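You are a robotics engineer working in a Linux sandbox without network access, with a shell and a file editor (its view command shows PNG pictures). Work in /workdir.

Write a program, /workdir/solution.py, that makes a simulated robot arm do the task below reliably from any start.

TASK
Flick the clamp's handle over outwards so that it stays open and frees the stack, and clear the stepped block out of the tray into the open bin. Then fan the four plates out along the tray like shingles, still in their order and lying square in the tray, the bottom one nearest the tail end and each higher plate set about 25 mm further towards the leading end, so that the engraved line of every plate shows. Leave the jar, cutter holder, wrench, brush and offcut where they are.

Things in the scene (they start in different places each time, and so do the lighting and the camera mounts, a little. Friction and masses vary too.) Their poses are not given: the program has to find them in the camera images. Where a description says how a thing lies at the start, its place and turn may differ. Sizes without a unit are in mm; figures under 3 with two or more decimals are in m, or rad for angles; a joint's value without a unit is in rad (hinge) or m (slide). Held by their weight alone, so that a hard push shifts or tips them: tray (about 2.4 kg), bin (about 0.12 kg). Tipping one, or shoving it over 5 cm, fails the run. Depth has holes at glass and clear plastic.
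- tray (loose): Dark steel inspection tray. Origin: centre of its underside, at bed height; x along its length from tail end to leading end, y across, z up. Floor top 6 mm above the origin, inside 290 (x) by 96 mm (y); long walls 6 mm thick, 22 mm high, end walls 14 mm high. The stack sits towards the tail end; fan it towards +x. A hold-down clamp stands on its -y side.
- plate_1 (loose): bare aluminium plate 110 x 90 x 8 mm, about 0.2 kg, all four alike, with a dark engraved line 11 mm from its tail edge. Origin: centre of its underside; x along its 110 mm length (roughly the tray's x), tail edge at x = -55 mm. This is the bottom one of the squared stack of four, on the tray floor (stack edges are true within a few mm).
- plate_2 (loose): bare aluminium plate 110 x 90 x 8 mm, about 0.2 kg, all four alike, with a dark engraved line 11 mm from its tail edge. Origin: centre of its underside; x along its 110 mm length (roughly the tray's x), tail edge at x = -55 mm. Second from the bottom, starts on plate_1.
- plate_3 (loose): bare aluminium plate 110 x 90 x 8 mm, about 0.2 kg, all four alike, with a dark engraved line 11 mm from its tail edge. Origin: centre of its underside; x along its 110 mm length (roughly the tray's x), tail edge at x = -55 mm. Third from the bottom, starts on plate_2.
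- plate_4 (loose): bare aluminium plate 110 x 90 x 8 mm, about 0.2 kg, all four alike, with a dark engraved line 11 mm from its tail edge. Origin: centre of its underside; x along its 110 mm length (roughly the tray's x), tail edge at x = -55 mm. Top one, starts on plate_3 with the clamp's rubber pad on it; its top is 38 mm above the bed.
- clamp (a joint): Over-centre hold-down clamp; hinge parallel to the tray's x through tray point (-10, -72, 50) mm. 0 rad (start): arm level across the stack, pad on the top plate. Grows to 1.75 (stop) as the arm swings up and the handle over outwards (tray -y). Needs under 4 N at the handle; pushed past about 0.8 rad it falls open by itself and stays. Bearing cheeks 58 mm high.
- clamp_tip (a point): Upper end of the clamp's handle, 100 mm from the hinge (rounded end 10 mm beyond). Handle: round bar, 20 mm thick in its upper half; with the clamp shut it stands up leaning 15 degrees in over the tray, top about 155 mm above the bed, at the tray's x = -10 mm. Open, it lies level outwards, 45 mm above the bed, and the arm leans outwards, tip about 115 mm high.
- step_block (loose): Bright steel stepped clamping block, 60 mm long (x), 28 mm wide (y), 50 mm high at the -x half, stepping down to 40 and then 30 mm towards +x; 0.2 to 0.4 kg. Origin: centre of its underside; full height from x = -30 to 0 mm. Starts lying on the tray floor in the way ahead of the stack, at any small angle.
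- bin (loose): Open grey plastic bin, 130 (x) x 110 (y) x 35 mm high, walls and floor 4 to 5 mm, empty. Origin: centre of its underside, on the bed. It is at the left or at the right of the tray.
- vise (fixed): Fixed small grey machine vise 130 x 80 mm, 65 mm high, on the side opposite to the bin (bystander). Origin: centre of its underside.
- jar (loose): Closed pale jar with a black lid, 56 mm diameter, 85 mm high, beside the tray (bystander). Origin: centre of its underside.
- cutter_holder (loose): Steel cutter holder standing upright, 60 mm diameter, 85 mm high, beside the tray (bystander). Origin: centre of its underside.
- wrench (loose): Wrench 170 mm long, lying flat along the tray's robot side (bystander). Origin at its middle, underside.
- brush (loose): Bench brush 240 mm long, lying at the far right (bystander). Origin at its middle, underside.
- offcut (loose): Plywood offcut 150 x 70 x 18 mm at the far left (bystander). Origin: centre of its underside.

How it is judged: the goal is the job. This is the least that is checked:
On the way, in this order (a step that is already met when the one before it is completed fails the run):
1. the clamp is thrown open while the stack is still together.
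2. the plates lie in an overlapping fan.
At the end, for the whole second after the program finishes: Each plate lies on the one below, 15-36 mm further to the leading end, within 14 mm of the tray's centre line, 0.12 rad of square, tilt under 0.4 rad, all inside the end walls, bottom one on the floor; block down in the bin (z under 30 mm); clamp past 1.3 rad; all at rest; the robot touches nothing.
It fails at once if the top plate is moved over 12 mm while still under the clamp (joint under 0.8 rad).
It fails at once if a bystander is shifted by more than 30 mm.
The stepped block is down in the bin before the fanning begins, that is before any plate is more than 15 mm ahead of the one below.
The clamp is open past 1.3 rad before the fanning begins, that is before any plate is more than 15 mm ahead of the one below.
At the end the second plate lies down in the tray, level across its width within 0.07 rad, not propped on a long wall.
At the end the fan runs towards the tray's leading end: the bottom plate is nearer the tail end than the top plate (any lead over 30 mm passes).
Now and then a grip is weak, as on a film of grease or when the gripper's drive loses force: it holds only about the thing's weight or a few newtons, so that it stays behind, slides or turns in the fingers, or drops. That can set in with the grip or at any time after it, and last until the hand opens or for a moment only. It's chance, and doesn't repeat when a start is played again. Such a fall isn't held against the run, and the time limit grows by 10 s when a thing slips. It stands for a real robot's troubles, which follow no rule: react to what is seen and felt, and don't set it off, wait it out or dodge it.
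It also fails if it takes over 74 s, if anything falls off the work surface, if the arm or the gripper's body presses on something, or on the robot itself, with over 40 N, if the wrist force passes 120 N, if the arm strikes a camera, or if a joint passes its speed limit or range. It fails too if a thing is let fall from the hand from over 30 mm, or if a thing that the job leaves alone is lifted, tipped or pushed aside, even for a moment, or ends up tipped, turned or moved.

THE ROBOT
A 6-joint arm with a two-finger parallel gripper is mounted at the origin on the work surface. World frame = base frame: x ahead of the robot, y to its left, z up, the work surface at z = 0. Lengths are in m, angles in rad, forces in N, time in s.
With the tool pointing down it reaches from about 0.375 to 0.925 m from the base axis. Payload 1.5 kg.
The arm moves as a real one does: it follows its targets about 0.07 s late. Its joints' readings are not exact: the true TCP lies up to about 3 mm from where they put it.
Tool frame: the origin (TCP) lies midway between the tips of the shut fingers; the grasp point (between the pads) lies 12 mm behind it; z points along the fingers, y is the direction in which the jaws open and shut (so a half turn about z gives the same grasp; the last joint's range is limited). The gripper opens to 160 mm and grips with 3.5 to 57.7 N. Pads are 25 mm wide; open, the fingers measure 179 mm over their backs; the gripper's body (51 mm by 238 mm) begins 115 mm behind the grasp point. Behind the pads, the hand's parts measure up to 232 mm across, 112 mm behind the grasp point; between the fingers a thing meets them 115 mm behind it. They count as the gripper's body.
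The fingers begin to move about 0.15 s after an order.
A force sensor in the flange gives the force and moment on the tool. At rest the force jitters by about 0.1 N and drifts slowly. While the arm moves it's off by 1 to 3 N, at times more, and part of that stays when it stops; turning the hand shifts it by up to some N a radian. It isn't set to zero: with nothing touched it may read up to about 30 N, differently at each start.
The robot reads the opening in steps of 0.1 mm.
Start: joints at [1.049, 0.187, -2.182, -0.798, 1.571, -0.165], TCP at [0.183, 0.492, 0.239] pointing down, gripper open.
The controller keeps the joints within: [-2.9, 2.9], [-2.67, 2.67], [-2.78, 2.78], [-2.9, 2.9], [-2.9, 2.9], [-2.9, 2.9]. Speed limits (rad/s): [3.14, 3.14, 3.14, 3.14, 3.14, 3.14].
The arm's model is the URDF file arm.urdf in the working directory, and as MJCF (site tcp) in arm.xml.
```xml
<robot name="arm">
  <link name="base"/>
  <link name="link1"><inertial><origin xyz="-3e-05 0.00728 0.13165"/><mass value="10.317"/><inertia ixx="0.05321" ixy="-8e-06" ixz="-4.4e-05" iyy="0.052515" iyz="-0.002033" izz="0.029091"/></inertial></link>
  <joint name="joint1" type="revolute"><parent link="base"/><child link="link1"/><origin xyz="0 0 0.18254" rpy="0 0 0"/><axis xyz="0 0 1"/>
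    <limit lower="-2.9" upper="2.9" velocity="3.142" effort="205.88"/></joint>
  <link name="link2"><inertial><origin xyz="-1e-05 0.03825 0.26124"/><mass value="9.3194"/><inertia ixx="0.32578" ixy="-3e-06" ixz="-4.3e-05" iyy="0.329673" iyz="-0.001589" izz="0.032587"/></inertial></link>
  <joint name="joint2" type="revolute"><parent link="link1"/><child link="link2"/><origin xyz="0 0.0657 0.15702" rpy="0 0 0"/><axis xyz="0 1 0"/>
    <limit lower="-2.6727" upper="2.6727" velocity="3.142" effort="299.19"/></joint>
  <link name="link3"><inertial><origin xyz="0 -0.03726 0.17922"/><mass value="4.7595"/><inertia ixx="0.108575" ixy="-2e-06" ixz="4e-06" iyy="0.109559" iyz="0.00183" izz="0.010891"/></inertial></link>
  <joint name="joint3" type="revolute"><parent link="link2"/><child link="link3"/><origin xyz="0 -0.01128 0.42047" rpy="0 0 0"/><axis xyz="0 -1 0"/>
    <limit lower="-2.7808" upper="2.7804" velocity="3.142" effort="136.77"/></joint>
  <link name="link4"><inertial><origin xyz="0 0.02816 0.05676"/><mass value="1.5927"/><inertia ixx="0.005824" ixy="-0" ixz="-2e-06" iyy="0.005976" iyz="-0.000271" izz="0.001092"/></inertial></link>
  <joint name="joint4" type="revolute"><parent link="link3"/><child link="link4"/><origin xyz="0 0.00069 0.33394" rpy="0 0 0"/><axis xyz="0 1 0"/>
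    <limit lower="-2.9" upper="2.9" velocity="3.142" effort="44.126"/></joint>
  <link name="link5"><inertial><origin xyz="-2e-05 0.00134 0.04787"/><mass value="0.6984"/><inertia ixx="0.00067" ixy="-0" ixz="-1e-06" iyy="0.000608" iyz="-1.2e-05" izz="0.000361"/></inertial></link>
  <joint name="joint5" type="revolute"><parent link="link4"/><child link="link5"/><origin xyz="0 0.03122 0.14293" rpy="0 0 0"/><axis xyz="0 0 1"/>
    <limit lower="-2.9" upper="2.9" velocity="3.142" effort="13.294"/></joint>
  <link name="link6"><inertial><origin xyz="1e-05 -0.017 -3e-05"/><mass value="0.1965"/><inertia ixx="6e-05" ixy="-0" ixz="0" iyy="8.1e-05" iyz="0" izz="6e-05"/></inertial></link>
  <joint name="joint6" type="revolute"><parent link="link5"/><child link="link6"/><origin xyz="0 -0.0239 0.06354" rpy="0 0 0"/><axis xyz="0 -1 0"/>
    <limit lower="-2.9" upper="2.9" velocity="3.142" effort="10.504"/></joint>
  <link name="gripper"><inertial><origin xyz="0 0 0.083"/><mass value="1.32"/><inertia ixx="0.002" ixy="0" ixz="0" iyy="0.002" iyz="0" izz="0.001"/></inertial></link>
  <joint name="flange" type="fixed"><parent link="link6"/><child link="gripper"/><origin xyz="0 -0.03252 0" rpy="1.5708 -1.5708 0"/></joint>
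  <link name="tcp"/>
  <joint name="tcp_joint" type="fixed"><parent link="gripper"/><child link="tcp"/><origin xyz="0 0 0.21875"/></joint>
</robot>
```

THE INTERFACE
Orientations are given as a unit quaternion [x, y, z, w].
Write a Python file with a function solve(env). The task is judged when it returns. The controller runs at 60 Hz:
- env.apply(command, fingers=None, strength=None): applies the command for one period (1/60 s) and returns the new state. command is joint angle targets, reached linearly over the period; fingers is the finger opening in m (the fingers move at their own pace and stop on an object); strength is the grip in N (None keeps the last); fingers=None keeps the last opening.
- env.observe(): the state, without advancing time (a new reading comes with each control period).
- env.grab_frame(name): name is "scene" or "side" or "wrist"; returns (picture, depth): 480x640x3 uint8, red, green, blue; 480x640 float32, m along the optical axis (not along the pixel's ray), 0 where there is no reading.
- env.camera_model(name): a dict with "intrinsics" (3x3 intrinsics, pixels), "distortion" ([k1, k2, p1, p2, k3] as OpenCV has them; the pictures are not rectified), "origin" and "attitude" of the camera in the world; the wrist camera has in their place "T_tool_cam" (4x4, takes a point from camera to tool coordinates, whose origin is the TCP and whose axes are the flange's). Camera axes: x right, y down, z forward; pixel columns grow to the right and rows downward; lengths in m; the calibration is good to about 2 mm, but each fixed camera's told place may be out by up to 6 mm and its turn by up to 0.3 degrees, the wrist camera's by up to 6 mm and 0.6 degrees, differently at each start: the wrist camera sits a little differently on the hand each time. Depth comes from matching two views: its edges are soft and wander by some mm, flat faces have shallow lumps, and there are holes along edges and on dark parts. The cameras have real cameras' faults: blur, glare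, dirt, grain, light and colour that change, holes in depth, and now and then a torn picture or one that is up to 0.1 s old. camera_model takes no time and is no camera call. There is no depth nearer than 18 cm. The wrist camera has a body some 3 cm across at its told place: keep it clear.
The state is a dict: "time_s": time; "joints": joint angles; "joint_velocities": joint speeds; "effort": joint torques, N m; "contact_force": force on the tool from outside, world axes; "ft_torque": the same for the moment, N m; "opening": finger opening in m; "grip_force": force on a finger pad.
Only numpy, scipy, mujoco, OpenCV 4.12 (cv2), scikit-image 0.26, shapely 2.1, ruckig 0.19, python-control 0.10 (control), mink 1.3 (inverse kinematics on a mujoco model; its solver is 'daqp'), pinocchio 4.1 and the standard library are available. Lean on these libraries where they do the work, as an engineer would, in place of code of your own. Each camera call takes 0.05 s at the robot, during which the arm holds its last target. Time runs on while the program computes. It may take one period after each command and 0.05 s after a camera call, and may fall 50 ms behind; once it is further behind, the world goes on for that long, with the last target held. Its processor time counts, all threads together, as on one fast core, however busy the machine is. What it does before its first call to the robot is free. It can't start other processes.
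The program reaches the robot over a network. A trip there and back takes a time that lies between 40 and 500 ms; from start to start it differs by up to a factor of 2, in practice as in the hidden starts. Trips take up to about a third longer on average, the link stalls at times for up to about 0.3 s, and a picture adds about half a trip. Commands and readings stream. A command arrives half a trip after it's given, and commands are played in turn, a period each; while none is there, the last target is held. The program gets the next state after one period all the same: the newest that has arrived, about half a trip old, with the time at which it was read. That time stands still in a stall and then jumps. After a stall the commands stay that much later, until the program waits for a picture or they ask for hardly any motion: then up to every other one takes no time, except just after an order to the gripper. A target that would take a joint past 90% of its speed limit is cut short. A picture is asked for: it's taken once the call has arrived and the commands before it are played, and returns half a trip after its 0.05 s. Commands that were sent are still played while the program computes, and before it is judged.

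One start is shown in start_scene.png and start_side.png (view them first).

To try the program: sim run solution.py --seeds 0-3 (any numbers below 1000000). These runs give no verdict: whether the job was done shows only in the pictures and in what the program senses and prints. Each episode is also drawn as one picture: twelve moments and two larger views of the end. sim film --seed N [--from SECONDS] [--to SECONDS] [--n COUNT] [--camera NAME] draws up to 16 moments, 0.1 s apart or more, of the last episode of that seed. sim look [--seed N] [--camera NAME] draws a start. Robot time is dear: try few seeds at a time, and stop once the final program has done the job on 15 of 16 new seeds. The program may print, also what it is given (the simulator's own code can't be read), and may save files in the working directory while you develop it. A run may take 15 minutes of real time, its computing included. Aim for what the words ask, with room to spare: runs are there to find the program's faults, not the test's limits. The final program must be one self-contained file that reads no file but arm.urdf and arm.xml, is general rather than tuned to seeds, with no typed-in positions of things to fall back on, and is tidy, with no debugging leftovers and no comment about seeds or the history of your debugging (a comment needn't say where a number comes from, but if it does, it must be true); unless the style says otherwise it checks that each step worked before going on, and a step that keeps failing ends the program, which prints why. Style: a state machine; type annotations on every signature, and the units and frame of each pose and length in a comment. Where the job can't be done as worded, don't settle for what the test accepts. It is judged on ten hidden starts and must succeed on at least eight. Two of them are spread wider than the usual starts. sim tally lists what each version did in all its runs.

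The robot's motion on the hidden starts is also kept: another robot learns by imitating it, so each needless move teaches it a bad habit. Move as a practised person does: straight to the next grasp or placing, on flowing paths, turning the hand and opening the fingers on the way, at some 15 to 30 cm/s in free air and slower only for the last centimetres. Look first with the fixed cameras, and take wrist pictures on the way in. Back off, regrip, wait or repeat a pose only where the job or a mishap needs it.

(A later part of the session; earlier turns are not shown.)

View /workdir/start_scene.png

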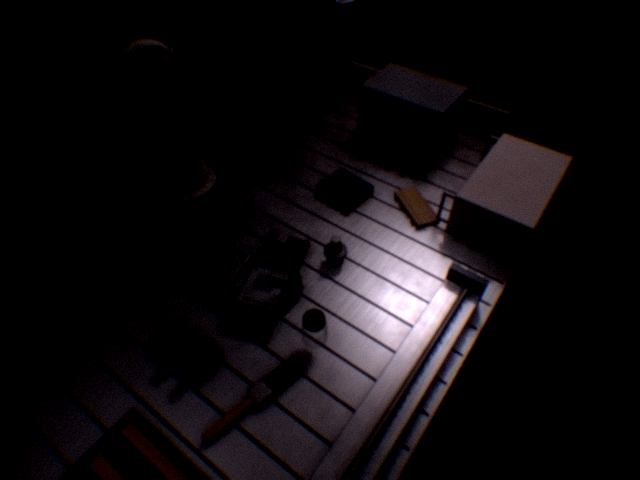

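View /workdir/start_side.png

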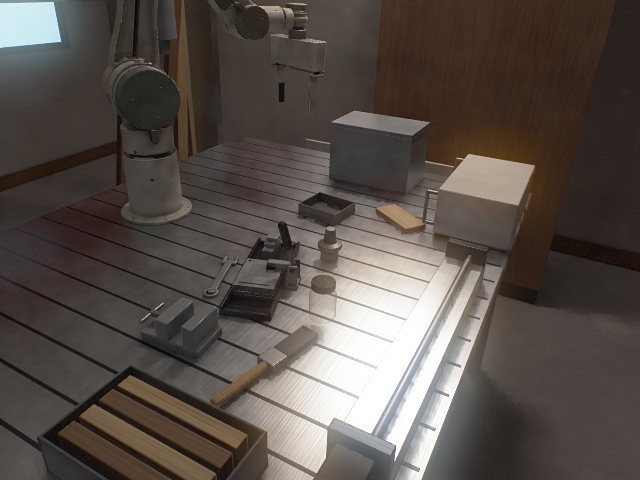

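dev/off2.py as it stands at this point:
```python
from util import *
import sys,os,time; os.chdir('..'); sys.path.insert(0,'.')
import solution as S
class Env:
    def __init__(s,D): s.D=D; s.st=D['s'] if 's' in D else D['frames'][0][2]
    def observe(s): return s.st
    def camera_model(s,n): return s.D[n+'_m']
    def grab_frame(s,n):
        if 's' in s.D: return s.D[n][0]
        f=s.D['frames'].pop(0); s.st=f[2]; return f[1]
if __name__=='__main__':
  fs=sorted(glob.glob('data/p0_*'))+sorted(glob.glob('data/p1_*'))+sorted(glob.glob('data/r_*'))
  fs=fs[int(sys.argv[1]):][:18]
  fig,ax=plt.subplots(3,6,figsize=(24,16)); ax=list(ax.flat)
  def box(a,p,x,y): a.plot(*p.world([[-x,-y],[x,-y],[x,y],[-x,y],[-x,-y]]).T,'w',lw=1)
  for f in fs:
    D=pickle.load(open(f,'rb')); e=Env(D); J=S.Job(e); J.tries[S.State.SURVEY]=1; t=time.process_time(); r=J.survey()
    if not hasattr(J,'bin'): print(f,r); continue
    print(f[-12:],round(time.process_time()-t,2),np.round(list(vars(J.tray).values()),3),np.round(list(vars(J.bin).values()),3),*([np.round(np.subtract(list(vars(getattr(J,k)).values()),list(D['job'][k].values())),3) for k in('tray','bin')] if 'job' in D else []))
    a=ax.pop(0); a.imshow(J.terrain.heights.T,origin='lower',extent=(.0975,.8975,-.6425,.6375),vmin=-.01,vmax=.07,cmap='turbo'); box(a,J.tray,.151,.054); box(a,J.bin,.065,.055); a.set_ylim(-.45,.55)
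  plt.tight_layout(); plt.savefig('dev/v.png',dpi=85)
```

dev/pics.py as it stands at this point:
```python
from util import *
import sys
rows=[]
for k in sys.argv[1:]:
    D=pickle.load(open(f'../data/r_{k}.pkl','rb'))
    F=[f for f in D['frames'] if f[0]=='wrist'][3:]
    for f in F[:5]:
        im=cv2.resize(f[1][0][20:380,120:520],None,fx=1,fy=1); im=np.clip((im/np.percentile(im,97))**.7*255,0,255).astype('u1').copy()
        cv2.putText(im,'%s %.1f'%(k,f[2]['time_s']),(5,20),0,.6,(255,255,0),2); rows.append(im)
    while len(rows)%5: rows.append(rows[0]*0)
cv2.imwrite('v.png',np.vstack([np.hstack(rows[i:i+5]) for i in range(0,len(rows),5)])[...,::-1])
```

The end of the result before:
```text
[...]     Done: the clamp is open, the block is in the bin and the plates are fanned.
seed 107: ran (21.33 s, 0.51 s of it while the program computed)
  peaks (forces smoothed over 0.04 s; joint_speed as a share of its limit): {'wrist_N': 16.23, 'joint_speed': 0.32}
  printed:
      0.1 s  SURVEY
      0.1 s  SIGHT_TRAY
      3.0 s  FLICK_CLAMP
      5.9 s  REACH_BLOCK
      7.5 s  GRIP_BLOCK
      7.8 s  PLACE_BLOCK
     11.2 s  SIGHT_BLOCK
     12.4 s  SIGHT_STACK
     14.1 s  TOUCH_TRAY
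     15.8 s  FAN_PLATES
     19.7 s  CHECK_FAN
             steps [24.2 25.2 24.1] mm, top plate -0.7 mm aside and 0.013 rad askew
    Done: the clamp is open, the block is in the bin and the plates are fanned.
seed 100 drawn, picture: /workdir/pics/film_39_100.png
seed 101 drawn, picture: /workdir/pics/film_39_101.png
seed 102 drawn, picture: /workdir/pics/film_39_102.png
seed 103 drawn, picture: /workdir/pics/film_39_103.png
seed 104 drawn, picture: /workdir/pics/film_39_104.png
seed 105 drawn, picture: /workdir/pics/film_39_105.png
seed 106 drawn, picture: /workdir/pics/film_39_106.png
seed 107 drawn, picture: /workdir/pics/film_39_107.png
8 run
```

```bash
cd /workdir; cat > dev/ends.py <<'E'
import cv2,sys,numpy as np
T=[]
for f in sys.argv[1:]:
    im=cv2.imread(f); e=im[675:]; w=e[:350,100:550]; s=cv2.resize(e[130:380,680:1080],(560,350))
    t=np.hstack([w,s]); t=np.clip((t/np.percentile(t,98))**.8*255,0,255).astype('u1'); cv2.putText(t,f[-7:-4],(5,25),0,.8,(0,255,255),2); T.append(t)
cv2.imwrite('dev/v.png',np.vstack([np.hstack(T[i:i+2]) for i in range(0,len(T),2)]))
E
python dev/ends.py pics/film_39_10?.png
```

View /workdir/dev/v.png

View /workdir/pics/film_39_100.png

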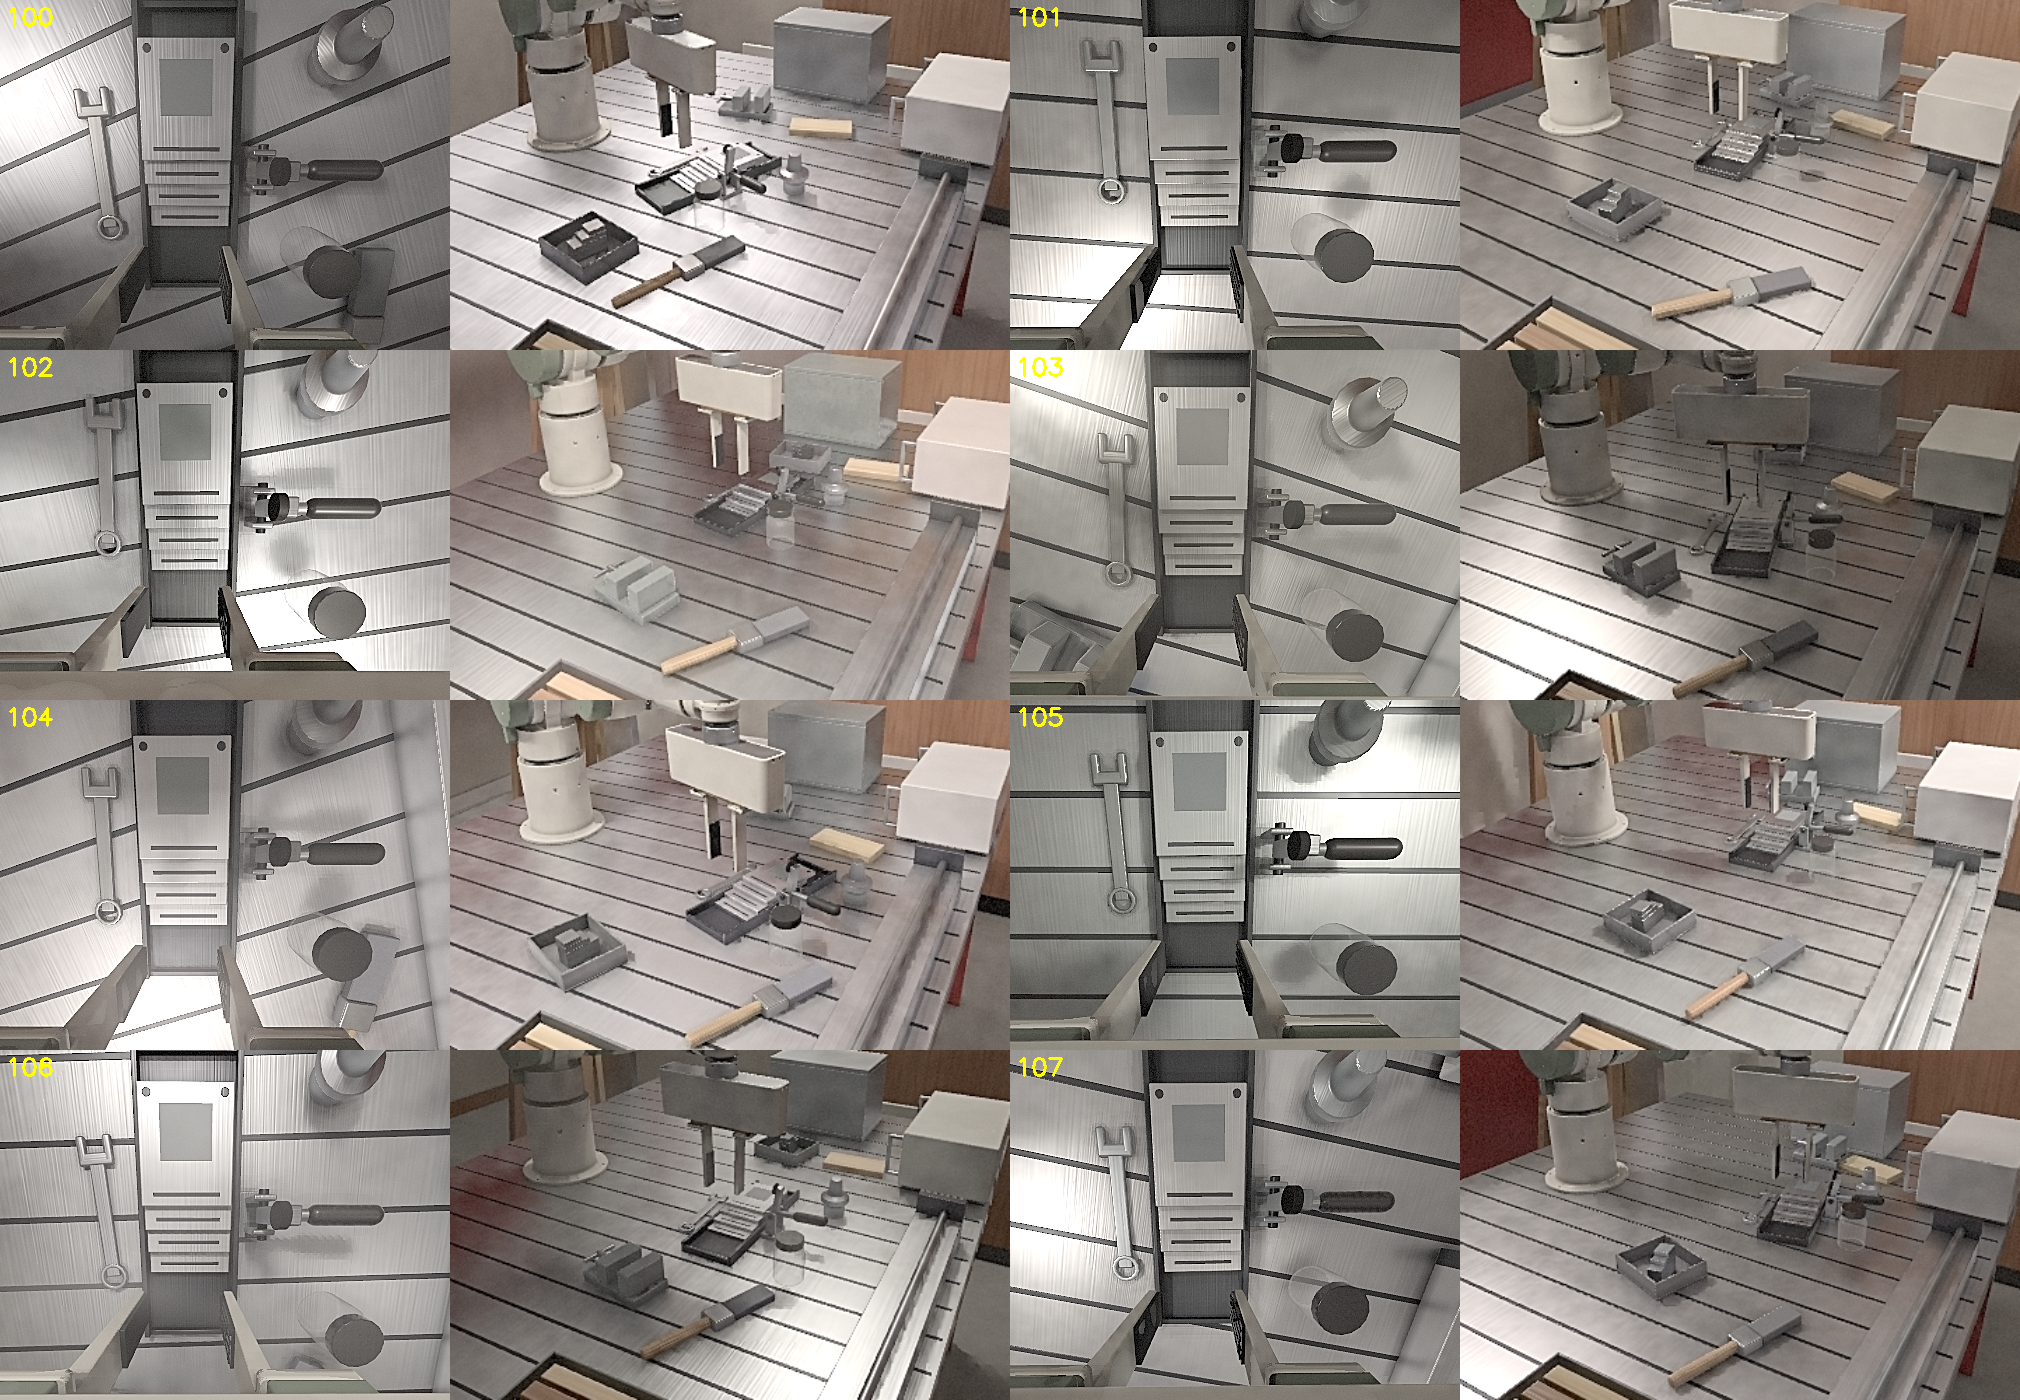

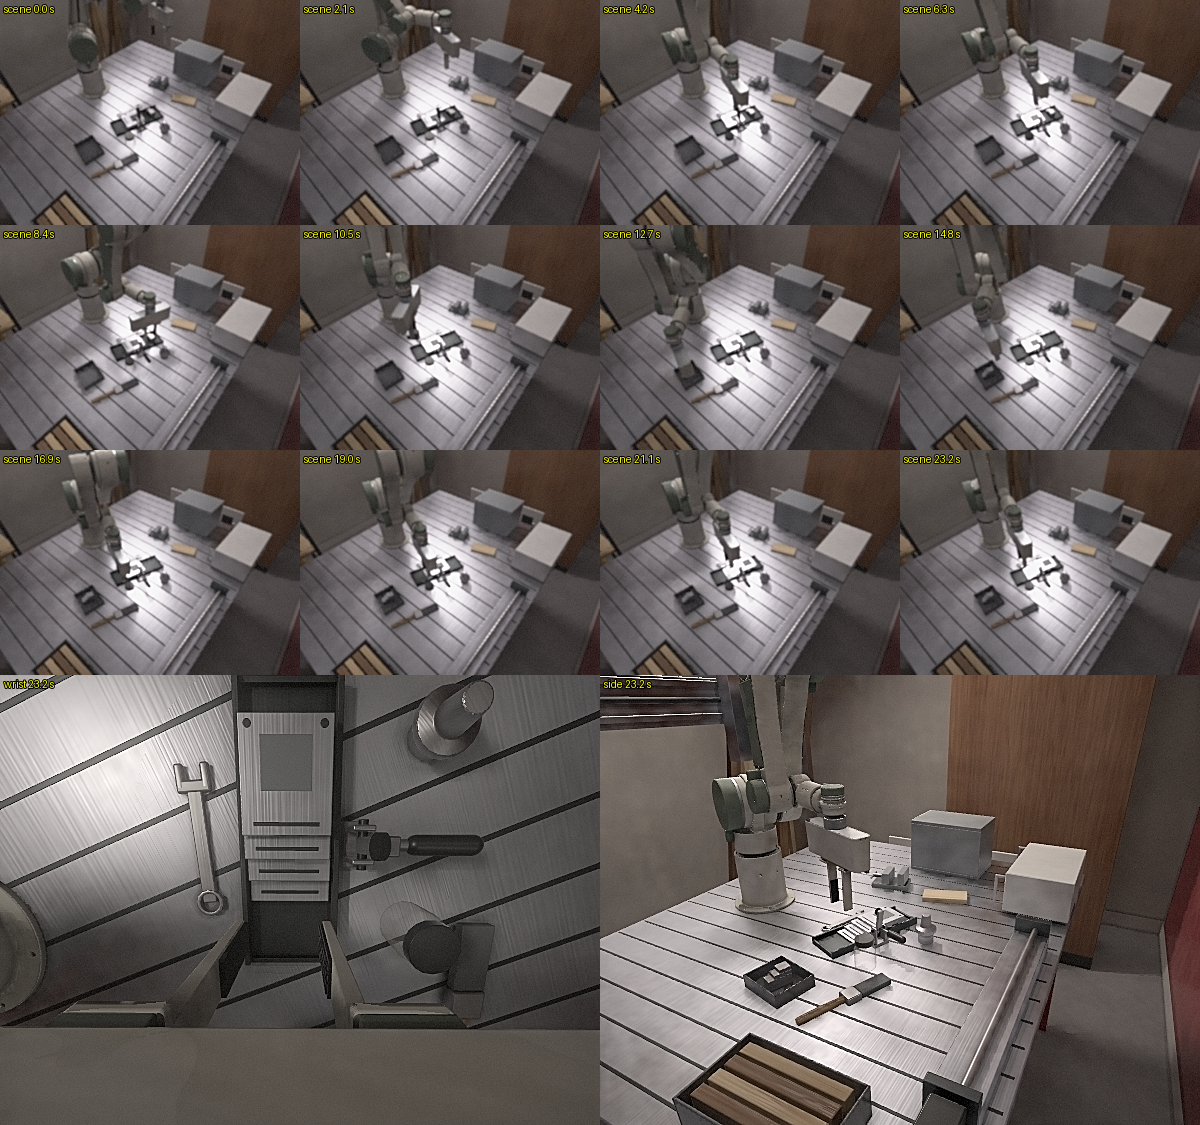

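```bash
cd /workdir; sim run solution.py --seeds 108-115 > dev/out.txt; grep -v " s  [A-Z_]*$\|printed:" dev/out.txt | cut -c1-130; python dev/ends.py $(grep drawn dev/out.txt | awk '{print $NF}')
```

View /workdir/dev/v.png

```text
seed 108: ran (21.58 s, 0.36 s of it while the program computed)
  peaks (forces smoothed over 0.04 s; joint_speed as a share of its limit): {'wrist_N': 15.31, 'joint_speed': 0.3}
             steps [25.6 23.6 25.4] mm, top plate -1.6 mm aside and -0.012 rad askew
    Done: the clamp is open, the block is in the bin and the plates are fanned.
seed 109: ran (21.47 s, 0.47 s of it while the program computed)
  peaks (forces smoothed over 0.04 s; joint_speed as a share of its limit): {'wrist_N': 23.99, 'joint_speed': 0.31}
             steps [26.  23.9 23.8] mm, top plate 0.7 mm aside and -0.012 rad askew
    Done: the clamp is open, the block is in the bin and the plates are fanned.
seed 110: ran (21.97 s, 0.57 s of it while the program computed)
  peaks (forces smoothed over 0.04 s; joint_speed as a share of its limit): {'wrist_N': 17.16, 'joint_speed': 0.32}
             steps [25.1 24.1 23.9] mm, top plate 3.8 mm aside and 0.012 rad askew
    Done: the clamp is open, the block is in the bin and the plates are fanned.
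seed 111: ran (22.36 s, 0.5 s of it while the program computed)
  peaks (forces smoothed over 0.04 s; joint_speed as a share of its limit): {'wrist_N': 20.25, 'joint_speed': 0.41}
             steps [26.3 23.1 25. ] mm, top plate -0.0 mm aside and 0.008 rad askew
    Done: the clamp is open, the block is in the bin and the plates are fanned.
seed 112: ran (20.83 s, 0.4 s of it while the program computed)
  peaks (forces smoothed over 0.04 s; joint_speed as a share of its limit): {'wrist_N': 18.06, 'joint_speed': 0.3}
             steps [25.  24.8 24.7] mm, top plate 2.0 mm aside and 0.007 rad askew
    Done: the clamp is open, the block is in the bin and the plates are fanned.
seed 113: ran (21.94 s, 0.54 s of it while the program computed)
  peaks (forces smoothed over 0.04 s; joint_speed as a share of its limit): {'wrist_N': 16.87, 'joint_speed': 0.29}
             steps [24.7 24.6 23.6] mm, top plate 2.5 mm aside and 0.002 rad askew
    Done: the clamp is open, the block is in the bin and the plates are fanned.
seed 114: ran (22.57 s, 0.49 s of it while the program computed)
  peaks (forces smoothed over 0.04 s; joint_speed as a share of its limit): {'wrist_N': 13.31, 'joint_speed': 0.54}
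             steps [25.6 23.5 24.5] mm, top plate 0.6 mm aside and -0.001 rad askew
    Done: the clamp is open, the block is in the bin and the plates are fanned.
seed 115: ran (21.96 s, 0.38 s of it while the program computed)
  peaks (forces smoothed over 0.04 s; joint_speed as a share of its limit): {'wrist_N': 14.21, 'joint_speed': 0.32}
             steps [26.6 23.3 24.4] mm, top plate -0.1 mm aside and 0.001 rad askew
    Done: the clamp is open, the block is in the bin and the plates are fanned.
seed 108 drawn, picture: /workdir/pics/film_47_108.png
seed 109 drawn, picture: /workdir/pics/film_47_109.png
seed 110 drawn, picture: /workdir/pics/film_47_110.png
seed 111 drawn, picture: /workdir/pics/film_47_111.png
seed 112 drawn, picture: /workdir/pics/film_47_112.png
seed 113 drawn, picture: /workdir/pics/film_47_113.png
seed 114 drawn, picture: /workdir/pics/film_47_114.png
seed 115 drawn, picture: /workdir/pics/film_47_115.png
8 run
```

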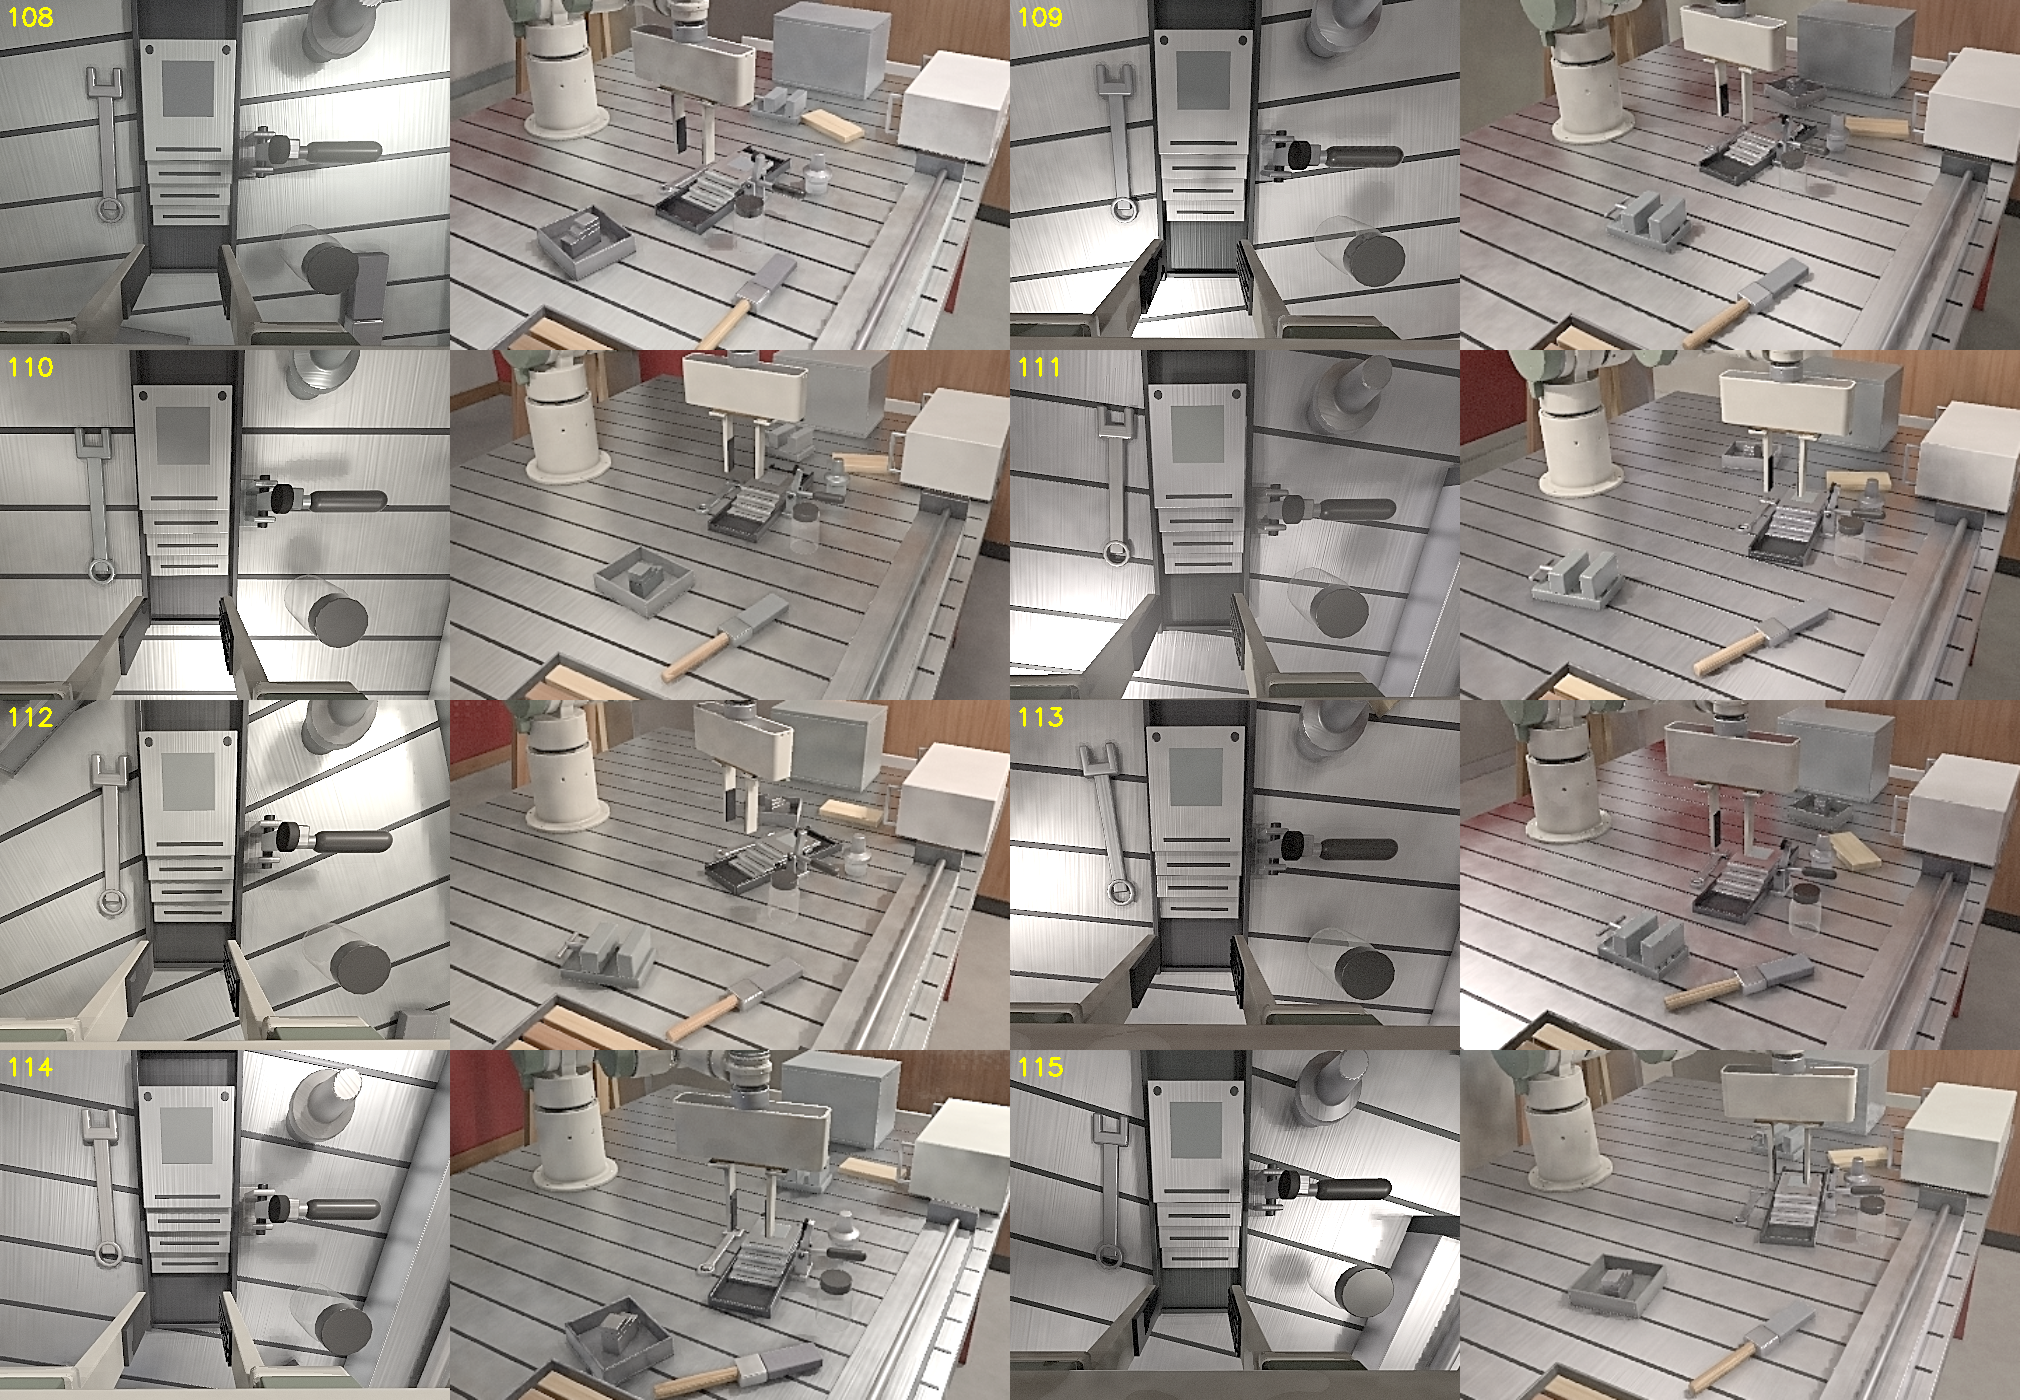

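```bash
cd /workdir/dev; cat > off9.py <<'E'
from off2 import *
for k in (97507,96287,98984,96408,95127,96304,98070,95969):
    D=pickle.load(open(f'data/r_{k}.pkl','rb'))
    J=S.Job(Env(D)); J.tries[S.State.SURVEY]=1; J.survey(); J.arm.hold=lambda *a:0; J.arm.move=lambda *a,**k:True
    J.sight_tray(); J.flick_clamp(); out=[]
    while len(D['frames'])>2:
        J.look(); T=J.arm.tool(); J.block_at=T[:2,3]+.05*T[:2,0]; J.bin=S.fit_bin(J.faces,J.bin) or J.bin; J.terrain.paint(J.bin,S.BIN_BODY); b=J.find_block()
        out.append(None if b is None else (S.lies_well(b[:,2]-J.terrain.under(b)),S.plan_grasp(b,J.faces,J.terrain,1.5,.025) is not None))
    print(k,out)
E
OMP_NUM_THREADS=1 python off9.py; cd ..; python - <<'E'
import ast,re
s=open('solution.py').read(); t=ast.parse(s)
print('unannotated',[f.name for f in ast.walk(t) if isinstance(f,ast.FunctionDef) and (f.returns is None or any(a.annotation is None and a.arg!='self' for a in f.args.args))])
print('unused',[n for n in set(re.findall(r'\b[A-Z][A-Z_]{3,}\b|(?<=def )\w+',s)) if len(re.findall(r'\b'+n+r'\b',s))==1 and n.upper() not in s], re.findall(r'(?i)seed|debug',s))
E
sed -n 1,72p solution.py; sim tally solution.py | tail -25
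```

```text
97507 [None, (False, True), (False, True), (True, True)]
96287 [(False, True), (True, True)]
98984 [(False, True), (False, True), (True, True)]
96408 [(True, True), (True, True)]
95127 [(False, True), (False, True), (True, True)]
96304 [(False, True), (True, True)]
98070 [(True, True), (True, True), (True, True)]
95969 [(True, True), (True, True)]
unannotated []
unused ['solve'] []
"""Open the clamp, clear the stepped block into the bin and fan out the plates.

Units are m, rad, N and s throughout, bare numbers included. Frames:
  world  the robot's base: x ahead, y left, z up from the bed.
  tray   x from tail end to leading end, y across, z up from the bed.
  tool   origin at the TCP, z along the fingers, y along the jaws, camera on the +x side.
A "hand pose" is [x, y, z, yaw, roll] in the world frame: the TCP's place (m), the heading of the
tool's x axis (rad) and the tool's roll about that axis (rad; 0 points it straight down).

The plates are not gripped. The two fingers, held apart, push on their tail edges and climb one
plate after every pitch, which leaves one plate behind each time and keeps the others square.
"""
from __future__ import annotations

import itertools
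from collections import deque
from dataclasses import dataclass
from enum import Enum, auto
from typing import Any, Callable, Sequence

import cv2
import mink
import mujoco
import numpy as np
import ruckig
from scipy import fft, ndimage, optimize
from scipy.spatial.transform import Rotation

Array = np.ndarray
Reading = dict[str, Any]
Patch = tuple[float, float, float, float, float]  # x0, x1, y0, y1, height: m, the thing's frame

# Things (m, tray frame unless said otherwise).
TRAY_FLOOR = 0.006
TAIL_WALL_X = -0.145  # inner face
END_WALL_TOP = 0.014
LONG_WALL_TOP = 0.022
PLATE_LENGTH, PLATE_WIDTH, PLATE_THICKNESS = 0.110, 0.090, 0.008
STACK_TOP = TRAY_FLOOR + 4 * PLATE_THICKNESS
HINGE = np.array([-0.010, -0.072, 0.050])
HANDLE_LEAN = 0.26  # rad, in over the tray with the clamp shut
HANDLE_LENGTH = 0.100
BIN_FLOOR, BIN_RIM = 0.005, 0.035  # above the bed
BLOCK_WIDTH = 0.028
BLOCK_STEPS = (0.030, 0.040, 0.050)  # above its underside
TOPPLE_LEANS = (0.78, 0.66)  # rad; at these the block falls on its side however it stands
PITCH = 0.0245  # a little under 25 mm keeps the overhanging plates well balanced
PITCH_RANGE = (0.019, 0.031)  # a step outside this is corrected
SQUARING = 0.004  # the whole stack is pushed this far to bring its edges flush

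# Hand (m, tool frame).
FINGER_HALF_WIDTH = 0.0125  # along x
FINGER_THICKNESS = 0.0095  # along y
CAMERA_AHEAD = 0.070  # along x
# Points on the outside of the gripper's body, the camera and the wrist.
HAND_OUTLINE = np.array([(x, y, z) for x in (-0.026, 0.026) for y in np.linspace(-0.12, 0.12, 9)
                         for z in (-0.12, -0.16, -0.20)]
                        + [(0.088, y, -0.18) for y in (-0.03, 0.0, 0.03)]
                        + [(x, y, -0.25) for x in (-0.06, 0.06) for y in (-0.06, 0.06)])
PUSH_OPENING = 0.055
GRIP_FORCE = 22.0  # N

# Motion (world frame).
PERIOD = 1 / 60  # s
FAST, NEAR, SLOW, FEEL = 0.28, 0.14, 0.05, 0.009  # m/s
ACCELERATION, JERK = 1.0, 8.0  # m/s^2, m/s^3
TURN_LEVER = 0.18  # m of path that one rad of turning counts for
INNER_REACH = 0.372  # m from the base axis
WRIST_RANGE = 2.85  # rad
BUMP_FORCE = 25.0  # N
MAX_TRIES = 6  # entries into any one state

version 1, dev/probe0.py: 6 runs, on seeds 0-5; peak wrist force 0 N, highest fall 0 mm, largest shift of a thing to be left alone 0 mm
version 2, dev/probe1.py: 3 runs, on seeds 0-2; peak wrist force 6 N, highest fall 0 mm, largest shift of a thing to be left alone 0 mm
version 3, dev/rec.py: 2 runs, on seeds 0-1; peak wrist force 15 N, highest fall 0 mm, largest shift of a thing to be left alone 0 mm
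version 4, dev/rec.py: 6 runs, on seeds 2-7; peak wrist force 29 N, highest fall 0 mm, largest shift of a thing to be left alone 0 mm
version 5, dev/rec.py: 3 runs, on seeds 3-5; peak wrist force 21 N, highest fall 54 mm, largest shift of a thing to be left alone 0 mm
version 6, dev/rec.py: 6 runs, on seeds 3,5,8-11; peak wrist force 47 N, highest fall 50 mm, largest shift of a thing to be left alone 8 mm
version 7, dev/rec.py: 5 runs, on seeds 3,8,10,12-13; peak wrist force 26 N, highest fall 54 mm, largest shift of a thing to be left alone 0 mm
version 8, solution.py as it stands: 16 runs, on seeds 100-115; peak wrist force 24 N, highest fall 0 mm, largest shift of a thing to be left alone 0 mm
```

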